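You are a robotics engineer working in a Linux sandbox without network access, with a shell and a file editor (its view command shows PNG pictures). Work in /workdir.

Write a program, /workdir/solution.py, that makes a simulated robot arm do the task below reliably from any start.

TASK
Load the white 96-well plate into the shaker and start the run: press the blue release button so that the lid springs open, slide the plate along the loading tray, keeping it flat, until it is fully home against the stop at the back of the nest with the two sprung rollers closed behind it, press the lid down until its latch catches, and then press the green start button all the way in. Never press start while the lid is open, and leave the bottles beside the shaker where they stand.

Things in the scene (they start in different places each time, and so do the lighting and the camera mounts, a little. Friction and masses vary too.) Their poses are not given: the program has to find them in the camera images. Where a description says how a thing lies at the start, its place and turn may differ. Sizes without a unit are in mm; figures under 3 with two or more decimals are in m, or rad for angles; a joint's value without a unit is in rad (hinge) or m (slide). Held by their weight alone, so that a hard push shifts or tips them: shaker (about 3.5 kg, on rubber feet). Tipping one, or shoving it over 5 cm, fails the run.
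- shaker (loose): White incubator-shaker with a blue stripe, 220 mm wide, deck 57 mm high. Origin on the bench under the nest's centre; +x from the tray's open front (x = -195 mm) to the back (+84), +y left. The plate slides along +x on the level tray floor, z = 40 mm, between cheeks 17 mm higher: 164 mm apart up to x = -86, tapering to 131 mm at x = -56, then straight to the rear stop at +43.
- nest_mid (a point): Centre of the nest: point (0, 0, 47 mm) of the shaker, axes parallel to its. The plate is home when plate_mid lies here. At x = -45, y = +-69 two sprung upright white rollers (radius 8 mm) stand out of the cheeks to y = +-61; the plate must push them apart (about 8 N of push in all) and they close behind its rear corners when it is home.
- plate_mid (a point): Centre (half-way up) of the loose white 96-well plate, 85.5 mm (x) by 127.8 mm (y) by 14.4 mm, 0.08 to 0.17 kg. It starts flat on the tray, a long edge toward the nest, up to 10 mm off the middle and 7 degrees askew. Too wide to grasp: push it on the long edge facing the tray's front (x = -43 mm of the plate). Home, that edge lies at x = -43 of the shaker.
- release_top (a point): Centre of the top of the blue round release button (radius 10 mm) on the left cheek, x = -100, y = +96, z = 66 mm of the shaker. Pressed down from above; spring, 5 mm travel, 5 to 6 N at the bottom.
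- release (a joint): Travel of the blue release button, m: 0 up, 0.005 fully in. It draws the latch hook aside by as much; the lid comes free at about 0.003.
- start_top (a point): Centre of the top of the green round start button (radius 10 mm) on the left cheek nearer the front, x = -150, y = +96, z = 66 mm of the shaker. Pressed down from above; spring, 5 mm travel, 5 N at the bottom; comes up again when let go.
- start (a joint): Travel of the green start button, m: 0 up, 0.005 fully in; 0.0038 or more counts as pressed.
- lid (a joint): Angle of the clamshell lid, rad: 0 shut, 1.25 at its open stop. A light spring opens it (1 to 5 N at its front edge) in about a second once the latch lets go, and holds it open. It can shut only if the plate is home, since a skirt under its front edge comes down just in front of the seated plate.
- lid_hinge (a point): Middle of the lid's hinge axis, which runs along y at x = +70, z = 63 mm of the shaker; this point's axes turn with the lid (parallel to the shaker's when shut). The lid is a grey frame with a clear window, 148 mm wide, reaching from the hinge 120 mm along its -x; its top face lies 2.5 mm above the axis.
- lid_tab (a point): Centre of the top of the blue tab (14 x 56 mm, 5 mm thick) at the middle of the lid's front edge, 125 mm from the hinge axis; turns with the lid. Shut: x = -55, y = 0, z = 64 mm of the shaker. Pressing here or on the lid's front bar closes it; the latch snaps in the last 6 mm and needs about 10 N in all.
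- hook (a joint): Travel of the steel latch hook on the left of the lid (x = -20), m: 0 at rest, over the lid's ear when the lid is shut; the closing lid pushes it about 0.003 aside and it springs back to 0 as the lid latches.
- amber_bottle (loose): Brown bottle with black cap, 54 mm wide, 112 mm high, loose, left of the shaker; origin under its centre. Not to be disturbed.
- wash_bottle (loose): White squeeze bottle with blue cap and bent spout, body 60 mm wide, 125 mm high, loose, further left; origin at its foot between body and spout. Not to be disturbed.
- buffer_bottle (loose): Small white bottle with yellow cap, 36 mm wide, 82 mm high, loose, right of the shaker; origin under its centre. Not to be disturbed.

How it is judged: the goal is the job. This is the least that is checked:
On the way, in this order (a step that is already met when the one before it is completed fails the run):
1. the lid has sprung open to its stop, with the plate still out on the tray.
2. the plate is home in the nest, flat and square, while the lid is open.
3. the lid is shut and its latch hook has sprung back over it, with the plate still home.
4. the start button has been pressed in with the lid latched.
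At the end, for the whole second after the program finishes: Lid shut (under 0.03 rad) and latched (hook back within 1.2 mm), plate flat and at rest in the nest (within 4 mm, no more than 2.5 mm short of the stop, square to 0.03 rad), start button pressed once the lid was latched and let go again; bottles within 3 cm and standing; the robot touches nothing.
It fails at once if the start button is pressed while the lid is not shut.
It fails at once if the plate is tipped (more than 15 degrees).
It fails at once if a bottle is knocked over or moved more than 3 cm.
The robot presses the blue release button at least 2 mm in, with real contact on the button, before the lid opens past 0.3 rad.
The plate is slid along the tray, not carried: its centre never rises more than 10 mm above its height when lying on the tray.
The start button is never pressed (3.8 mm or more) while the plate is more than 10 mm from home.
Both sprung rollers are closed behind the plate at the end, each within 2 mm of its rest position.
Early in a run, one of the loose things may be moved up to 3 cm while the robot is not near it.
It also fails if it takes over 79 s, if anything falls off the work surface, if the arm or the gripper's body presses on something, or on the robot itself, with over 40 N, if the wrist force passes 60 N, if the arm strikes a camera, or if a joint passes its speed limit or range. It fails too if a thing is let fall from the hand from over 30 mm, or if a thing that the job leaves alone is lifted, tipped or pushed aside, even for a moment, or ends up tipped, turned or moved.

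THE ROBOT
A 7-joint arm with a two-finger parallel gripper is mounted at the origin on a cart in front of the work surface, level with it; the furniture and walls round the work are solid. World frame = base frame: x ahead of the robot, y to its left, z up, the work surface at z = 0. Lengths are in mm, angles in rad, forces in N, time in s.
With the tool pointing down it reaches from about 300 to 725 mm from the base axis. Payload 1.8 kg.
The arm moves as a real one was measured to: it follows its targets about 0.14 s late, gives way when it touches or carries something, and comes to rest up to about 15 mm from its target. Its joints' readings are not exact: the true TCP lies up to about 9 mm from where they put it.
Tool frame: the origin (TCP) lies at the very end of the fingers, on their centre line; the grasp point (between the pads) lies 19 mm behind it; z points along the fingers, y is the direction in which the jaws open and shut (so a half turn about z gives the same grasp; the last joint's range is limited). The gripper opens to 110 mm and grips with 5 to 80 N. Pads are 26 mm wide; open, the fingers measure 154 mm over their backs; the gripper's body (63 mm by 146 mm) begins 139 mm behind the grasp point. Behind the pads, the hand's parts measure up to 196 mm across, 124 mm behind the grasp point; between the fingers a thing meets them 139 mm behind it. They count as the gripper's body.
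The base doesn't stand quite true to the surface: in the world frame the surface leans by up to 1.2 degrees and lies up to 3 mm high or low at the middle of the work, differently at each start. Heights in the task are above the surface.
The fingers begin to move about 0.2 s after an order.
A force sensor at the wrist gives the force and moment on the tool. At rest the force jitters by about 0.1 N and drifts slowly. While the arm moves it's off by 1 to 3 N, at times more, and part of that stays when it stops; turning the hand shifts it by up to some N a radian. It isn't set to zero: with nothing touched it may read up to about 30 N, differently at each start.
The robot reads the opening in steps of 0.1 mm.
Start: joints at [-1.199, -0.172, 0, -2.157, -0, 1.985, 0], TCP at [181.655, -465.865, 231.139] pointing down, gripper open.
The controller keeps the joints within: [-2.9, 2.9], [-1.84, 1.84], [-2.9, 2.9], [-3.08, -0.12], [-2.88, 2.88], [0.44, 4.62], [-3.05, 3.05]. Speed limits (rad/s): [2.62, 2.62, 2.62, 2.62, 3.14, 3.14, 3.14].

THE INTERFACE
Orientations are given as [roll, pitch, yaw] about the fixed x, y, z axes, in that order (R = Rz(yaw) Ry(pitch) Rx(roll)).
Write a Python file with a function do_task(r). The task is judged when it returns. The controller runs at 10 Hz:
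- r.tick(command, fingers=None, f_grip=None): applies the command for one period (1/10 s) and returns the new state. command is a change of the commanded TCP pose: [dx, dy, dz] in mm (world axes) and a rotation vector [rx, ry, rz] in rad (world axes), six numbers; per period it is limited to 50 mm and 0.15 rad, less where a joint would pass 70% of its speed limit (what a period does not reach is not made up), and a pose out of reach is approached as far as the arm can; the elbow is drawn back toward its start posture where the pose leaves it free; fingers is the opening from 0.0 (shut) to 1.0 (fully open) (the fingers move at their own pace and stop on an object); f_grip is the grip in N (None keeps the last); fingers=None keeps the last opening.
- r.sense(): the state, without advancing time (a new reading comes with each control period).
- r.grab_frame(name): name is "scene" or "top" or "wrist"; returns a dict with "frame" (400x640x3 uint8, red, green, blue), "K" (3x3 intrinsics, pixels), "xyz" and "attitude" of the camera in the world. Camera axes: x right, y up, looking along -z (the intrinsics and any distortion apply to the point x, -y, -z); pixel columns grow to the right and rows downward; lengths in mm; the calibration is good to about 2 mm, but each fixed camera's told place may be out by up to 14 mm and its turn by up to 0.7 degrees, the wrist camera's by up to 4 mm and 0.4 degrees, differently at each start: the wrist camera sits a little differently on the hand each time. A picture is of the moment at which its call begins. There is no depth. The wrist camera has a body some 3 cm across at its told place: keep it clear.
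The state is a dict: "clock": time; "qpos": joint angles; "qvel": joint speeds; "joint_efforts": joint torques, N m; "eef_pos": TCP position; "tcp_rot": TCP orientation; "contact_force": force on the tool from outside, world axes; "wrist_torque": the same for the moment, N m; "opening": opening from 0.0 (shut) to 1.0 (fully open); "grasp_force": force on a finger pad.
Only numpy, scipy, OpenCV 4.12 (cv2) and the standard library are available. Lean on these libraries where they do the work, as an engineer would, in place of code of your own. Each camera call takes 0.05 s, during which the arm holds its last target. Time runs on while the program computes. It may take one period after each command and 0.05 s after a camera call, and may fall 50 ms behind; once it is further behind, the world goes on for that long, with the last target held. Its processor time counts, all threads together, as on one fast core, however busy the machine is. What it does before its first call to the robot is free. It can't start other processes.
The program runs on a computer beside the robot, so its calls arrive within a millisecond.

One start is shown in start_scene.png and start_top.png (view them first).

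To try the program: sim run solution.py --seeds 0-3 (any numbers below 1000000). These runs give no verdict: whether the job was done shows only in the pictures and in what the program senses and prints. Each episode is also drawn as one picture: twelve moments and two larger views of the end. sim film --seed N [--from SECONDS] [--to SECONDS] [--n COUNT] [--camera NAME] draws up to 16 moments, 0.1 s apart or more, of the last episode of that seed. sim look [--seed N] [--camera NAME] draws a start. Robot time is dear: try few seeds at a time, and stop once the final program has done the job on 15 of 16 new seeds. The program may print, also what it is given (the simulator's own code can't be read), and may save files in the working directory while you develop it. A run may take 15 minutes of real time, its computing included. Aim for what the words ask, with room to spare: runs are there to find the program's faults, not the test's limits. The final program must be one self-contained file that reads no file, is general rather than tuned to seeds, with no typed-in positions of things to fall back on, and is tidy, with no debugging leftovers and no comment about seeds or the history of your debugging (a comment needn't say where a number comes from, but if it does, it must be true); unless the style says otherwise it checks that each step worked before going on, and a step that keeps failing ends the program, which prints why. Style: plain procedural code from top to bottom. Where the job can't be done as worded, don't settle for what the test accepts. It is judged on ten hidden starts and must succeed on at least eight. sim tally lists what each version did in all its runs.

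View /workdir/start_scene.png

View /workdir/start_top.png

```bash
cd /workdir; ls -la; sim --help; sim run --help; sim look --help; sim film --help; nproc; python3 -V
```

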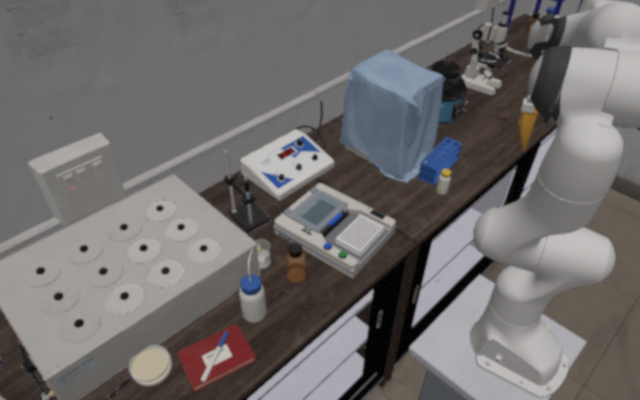

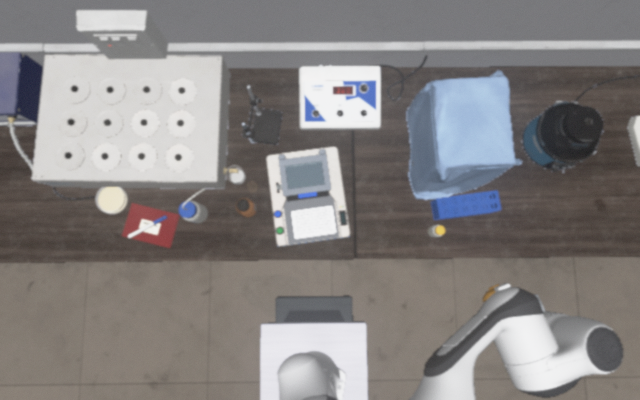

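```text
total 668
drwxr-xr-x  3 agent agent   4096 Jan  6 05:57 .
drwxr-xr-x 23 root  root    4096 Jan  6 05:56 ..
drwxr-xr-x  2 agent agent   4096 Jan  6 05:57 pics
-rw-r--r--  1 agent agent 337246 Jan  1  1970 start_scene.png
-rw-r--r--  1 agent agent 328485 Jan  1  1970 start_top.png
usage: sim [-h] {run,look,film,tally} ...

positional arguments:
  {run,look,film,tally}

options:
  -h, --help            show this help message and exit
usage: sim run [-h] [--seeds SEEDS] [--film] program

positional arguments:
  program

options:
  -h, --help     show this help message and exit
  --seeds SEEDS
  --film
usage: sim look [-h] [--seed SEED] [--camera CAMERA]

options:
  -h, --help       show this help message and exit
  --seed SEED
  --camera CAMERA
usage: sim film [-h] [--seed SEED] [--from START] [--to STOP] [--n N]
                [--camera CAMERA]

options:
  -h, --help       show this help message and exit
  --seed SEED
  --from START
  --to STOP
  --n N
  --camera CAMERA
4
Python 3.13.15
```

```bash
cd /workdir; sim tally; for s in 1 2 3; do sim look --seed $s --camera top; done; sim look --seed 1 --camera wrist; sim look --seed 1; ls -la pics; python3 -c "import cv2,scipy,numpy;print(cv2.__version__,scipy.__version__,numpy.__version__)"; python3 -c "import matplotlib"
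```

```text
no runs yet
picture: /workdir/pics/look_1.png
picture: /workdir/pics/look_2.png
picture: /workdir/pics/look_3.png
picture: /workdir/pics/look_4.png
picture: /workdir/pics/look_5.png
total 1596
drwxr-xr-x 2 agent agent   4096 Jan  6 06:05 .
drwxr-xr-x 3 agent agent   4096 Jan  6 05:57 ..
-rw-r--r-- 1 agent agent 333719 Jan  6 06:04 look_1.png
-rw-r--r-- 1 agent agent 334413 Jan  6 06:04 look_2.png
-rw-r--r-- 1 agent agent 332439 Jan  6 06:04 look_3.png
-rw-r--r-- 1 agent agent 276200 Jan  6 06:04 look_4.png
-rw-r--r-- 1 agent agent 338707 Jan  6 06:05 look_5.png
4.12.0 1.16.1 2.3.5
Traceback (most recent call last):
  File "<string>", line 1, in <module>
    import matplotlib
ModuleNotFoundError: No module named 'matplotlib'
```

```bash
cd /workdir; python3 -c "
import cv2,numpy as np
I=[cv2.imread(f'pics/look_{i}.png') for i in range(1,5)]
print([i.shape for i in I])
cv2.imwrite('m.png',np.vstack([np.hstack(I[:2]),np.hstack(I[2:])]))"
```

View /workdir/m.png

```text
[(400, 640, 3), (400, 640, 3), (400, 640, 3), (400, 640, 3)]
```

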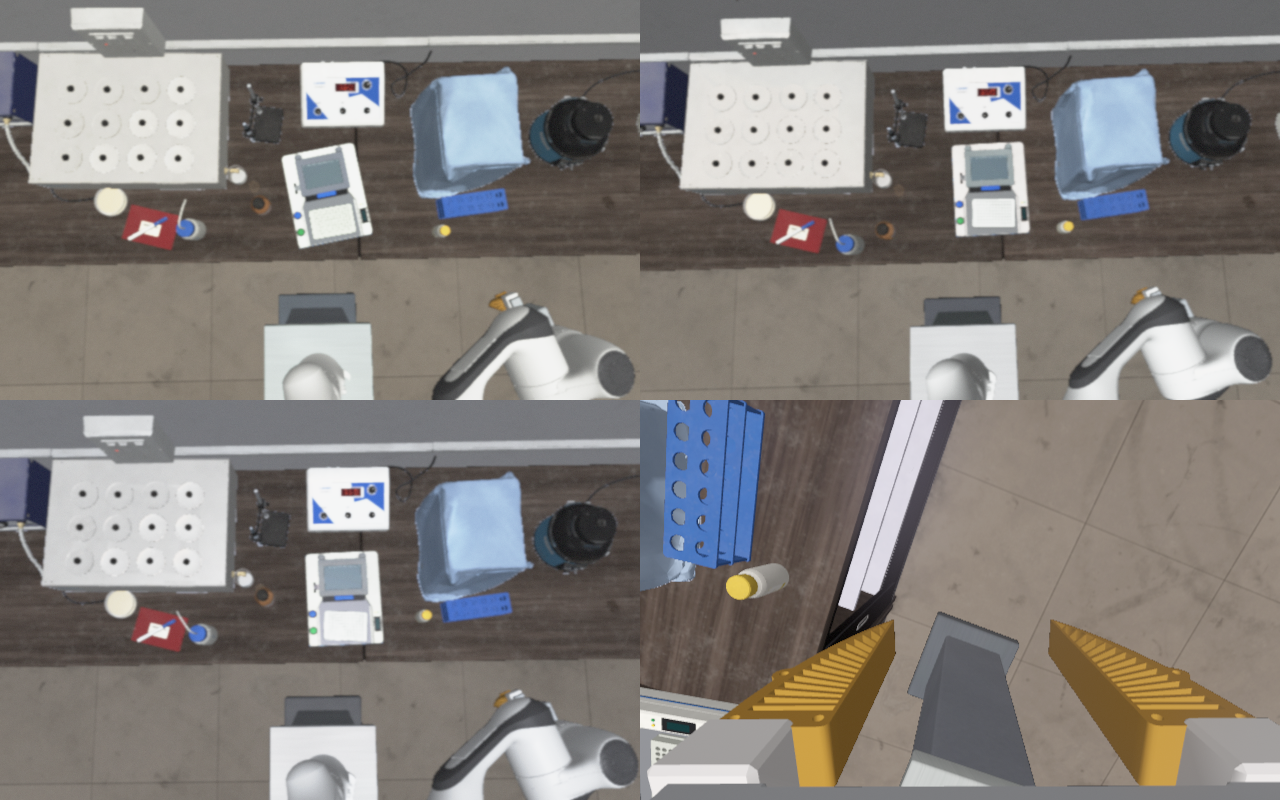

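```bash
cd /workdir; mkdir -p d; cat > p0.py <<'E'
import numpy as np, pickle
def do_task(r):
    s=r.sense(); print(s)
    F={}
    for n in ("scene","top","wrist"):
        f=r.grab_frame(n); F[n]=f
        print(n,{k:v for k,v in f.items() if k!='frame'})
    pickle.dump((s,F),open('d/p0.pkl','wb'))
E
sim run p0.py --seeds 1; ls d
```

```text
seed 1: ran (1.45 s)
  peaks (forces smoothed over 0.04 s; joint_speed as a share of its limit): {'wrist_N': 0.07, 'joint_speed': 0.0}
  printed:
    {'clock': 0.0, 'qpos': array([-1.19899907e+00, -1.72432675e-01,  1.78427879e-05, -2.15721806e+00,
            1.35505411e-06,  1.98515066e+00, -2.29073225e-06]), 'qvel': array([-0.00318139, -0.00048721,  0.00372281,  0.00289337,  0.00207699,
            0.0027416 ,  0.00248377]), 'joint_efforts': array([ 4.30189909e-01, -2.67931545e+01,  3.57028456e-01,  2.51216359e+01,
            7.57183875e-01,  2.64927990e+00, -2.23369014e-02]), 'eef_pos': array([ 181.62897041, -465.77185007,  231.26236216]), 'tcp_rot': array([ 3.14159083e+00, -3.65270667e-04, -1.19897975e+00]), 'contact_force': array([ 0.66703927, -4.39877974, -1.9763505 ]), 'wrist_torque': array([ 0.01188127, -0.00673633,  0.00705152]), 'grasp_force': 0.0, 'opening': 1.0004343891402716}
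    scene {'K': array([[494.61215768,   0.        , 324.69288915],
           [  0.        , 494.61215768, 206.26616216],
           [  0.        ,   0.        ,   1.        ]]), 'xyz': array([ -85.96366617,  798.37602087, 1039.09600015]), 'attitude': array([ 0.80853237, -0.00600684, -2.42827891])}
    top {'K': array([[444.78730577,   0.        , 318.98621928],
           [  0.        , 444.78730577, 192.59888976],
           [  0.        ,   0.        ,   1.        ]]), 'xyz': array([ 387.10787168,    8.03546002, 1364.40354569]), 'attitude': array([ 1.08598521e-01, -4.51013612e-04, -1.58968371e+00])}
    wrist {'K': array([[326.63888012,   0.        , 316.67289245],
           [  0.        , 326.63888012, 199.95880556],
           [  0.        ,   0.        ,   1.        ]]), 'xyz': array([ 223.3533781 , -534.04511729,  453.31379131]), 'attitude': array([-2.40607587e-01, -8.73852206e-05, -2.76888337e+00])}
1 run
p0.pkl
```

```bash
cd /workdir; cat > a0.py <<'E'
import numpy as np,pickle,cv2
from scipy.spatial.transform import Rotation as Ro
np.set_printoptions(precision=3,suppress=True)
s,F=pickle.load(open('d/p0.pkl','rb'))
Rt=Ro.from_euler('xyz',s['tcp_rot']).as_matrix()
f=F['wrist'];Rc=Ro.from_euler('xyz',f['attitude']).as_matrix()
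print(Rt, Rt.T@(f['xyz']-s['eef_pos']), Rt.T@Rc,sep='\n')
def back(f,uv,z):
    R=Ro.from_euler('xyz',f['attitude']).as_matrix();d=R@(np.linalg.solve(f['K'],[*uv,1])*[1,-1,-1]);return f['xyz']+d*(z-f['xyz'][2])/d[2]
t=F['top']
for uv,z in [((296,216),66),((300,232),66),((322,194),64),((415,190),0),((445,165),300),((443,80),300),((262,205),112),((343,125),50)]: print(uv,back(t,uv,z))
cv2.imwrite('m.png',cv2.resize(t['frame'][120:270,220:460,::-1],None,fx=5,fy=5,interpolation=cv2.INTER_CUBIC))
E
python3 a0.py
```

View /workdir/m.png

```text
[[ 0.363 -0.932  0.   ]
 [-0.932 -0.363 -0.   ]
 [ 0.     0.    -1.   ]]
[  78.848  -14.069 -222.023]
[[ 0.001  0.971  0.239]
 [ 1.    -0.001 -0.   ]
 [-0.     0.239 -0.971]]
(296, 216) [461.182  73.174  66.   ]
(300, 232) [414.424  62.161  66.   ]
(322, 194) [524.541  -4.009  64.   ]
(415, 190) [ 538.314 -291.979    0.   ]
(445, 165) [ 564.656 -301.305  300.   ]
(443, 80) [ 777.728 -306.923  300.   ]
(262, 205) [491.432 166.439 112.   ]
(343, 125) [734.522 -71.722  50.   ]
```

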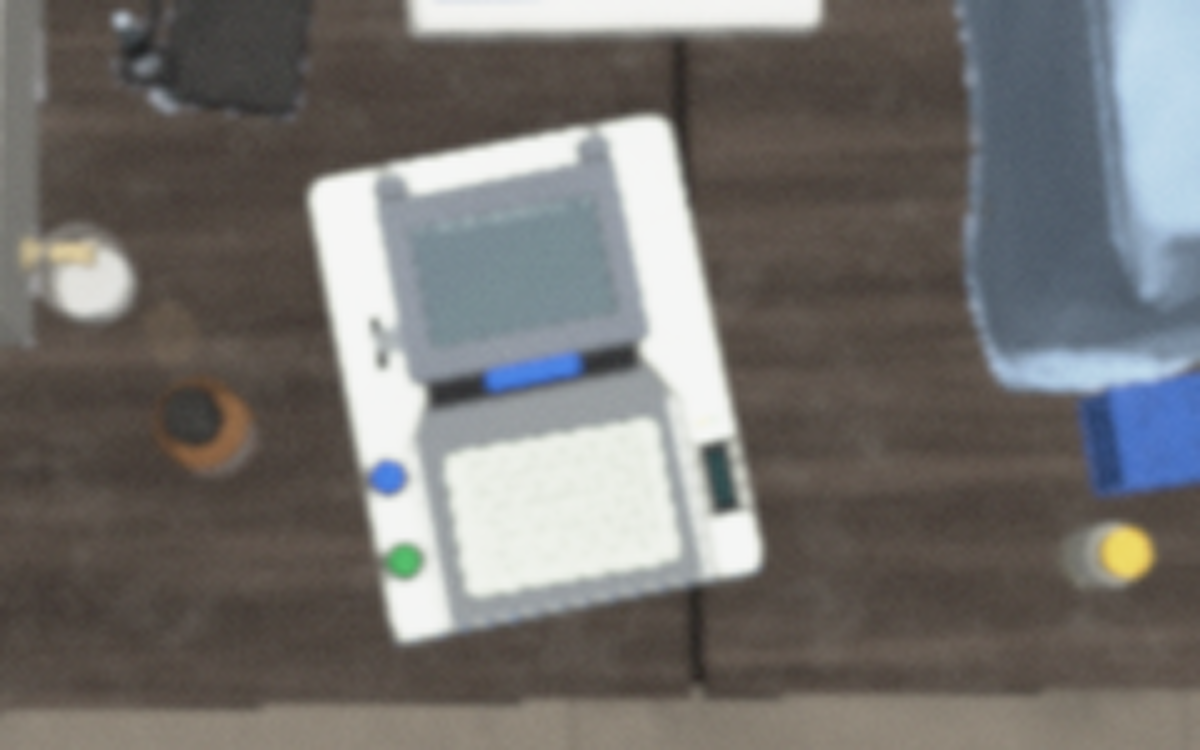

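```bash
cd /workdir; cat > wrap.py <<'E'

_task = do_task
class _Rec:
    def __init__(s, r): s.r=r; s.T=[]; s.F=[]
    def tick(s,c,fingers=None,f_grip=None):
        st=s.r.tick(c,fingers,f_grip); s.T.append((np.array(c,float),st)); return st
    def sense(s): return s.r.sense()
    def grab_frame(s,n):
        f=s.r.grab_frame(n); s.F.append((n,f,s.r.sense())); return f
def do_task(r):
    import pickle
    q=_Rec(r); s0=r.sense(); tag='%05d'%(int(abs(s0['contact_force'][0])*1e5)%100000)
    try: _task(q)
    finally:
        pickle.dump((s0,q.T,q.F),open('d/log_%s.pkl'%tag,'wb')); print('LOG',tag)
E
cat > p1.py <<'E'
import numpy as np
from scipy.spatial.transform import Rotation as Ro
def do_task(r):
    s=r.sense(); C={'p':s['eef_pos'].copy(),'R':Ro.from_euler('xyz',s['tcp_rot'])}
    def go(p,yaw,T,fing=None,wait=8):
        p0=C['p'].copy();R0=C['R'];rv=(Ro.from_euler('xyz',[np.pi,0,yaw])*R0.inv()).as_rotvec();n=int(T*10);a0=0
        for i in range(1,n+1):
            u=i/n;a=u*u*(3-2*u); r.tick(np.r_[(p-p0)*(a-a0),rv*(a-a0)],fing);a0=a
        C['p']=np.array(p,float);C['R']=Ro.from_rotvec(rv)*R0
        for i in range(wait): s=r.tick(np.zeros(6))
        print(s['clock'],(s['eef_pos']-p).round(1),(Ro.from_euler('xyz',s['tcp_rot'])*C['R'].inv()).as_rotvec().round(4),s['contact_force'].round(1))
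    yaw=.22;Rz=Ro.from_euler('z',yaw);o=np.array([578,8,0.])
    W=lambda *p:o+Rz.apply(p)
    go(W(-160,0,220),yaw,3); r.grab_frame('wrist');r.grab_frame('top')
    go(W(-160,0,140),yaw,1); r.grab_frame('wrist')
    go(W(-160,60,130),yaw,1,0.,14); r.grab_frame('wrist');r.grab_frame('scene')
    go(W(-100,96,105),yaw,1); r.grab_frame('wrist');r.grab_frame('scene')
    for d in ([2,0,0],[4,0,0],[6,0,0],[6,2,0],[6,4,0],[6,4,2],[6,4,4],[0,0,0]):
        go(W(-100,96,105)+d,yaw,.1,wait=5)
E
cat p1.py wrap.py > t.py; sim run t.py --seeds 1
```

```text
seed 1: ran (16.25 s)
  peaks (forces smoothed over 0.04 s; joint_speed as a share of its limit): {'wrist_N': 0.76, 'joint_speed': 0.17}
  printed:
    3.8 [-6.1  1.9 -1.9] [ 0.0074  0.0006 -0.006 ] [ 1.2 -3.3 -2.2]
    5.7 [-1.2  1.8  0.6] [0.0136 0.0061 0.0089] [ 1.  -3.4 -1.9]
    8.15 [ 1.9  1.9 -2.3] [0.0137 0.0164 0.0087] [ 1.  -3.5 -1.8]
    10.05 [-5.3  0.5 -1.9] [0.0129 0.006  0.0085] [ 0.8 -3.3 -1.7]
    10.75 [-5.7  0.4 -0.6] [0.0132 0.0032 0.0085] [ 1.1 -3.2 -1.9]
    11.35 [-5.8  0.4 -0.8] [0.0135 0.0031 0.0085] [ 1.1 -3.4 -2.2]
    11.95 [-5.6  0.5 -0.9] [0.0138 0.0027 0.0086] [ 0.8 -3.6 -2.1]
    12.55 [-5.7  0.7 -0.8] [0.0139 0.0026 0.0086] [ 0.9 -3.4 -1.7]
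    13.15 [-5.7  0.7 -0.8] [0.014  0.0026 0.0086] [ 0.8 -3.5 -1.9]
    13.75 [-4.1  0.9 -1.6] [ 0.0146 -0.0001  0.0087] [ 0.9 -3.4 -1.8]
    14.35 [-2.8  1.2 -2.5] [ 0.0151 -0.0026  0.0088] [ 0.9 -3.5 -1.9]
    14.95 [2.6 2.1 0.6] [ 0.0141 -0.0007  0.0043] [ 0.9 -3.4 -2. ]
    LOG 66703
seed 1 drawn, picture: /workdir/pics/film_2_1.png
1 run
```

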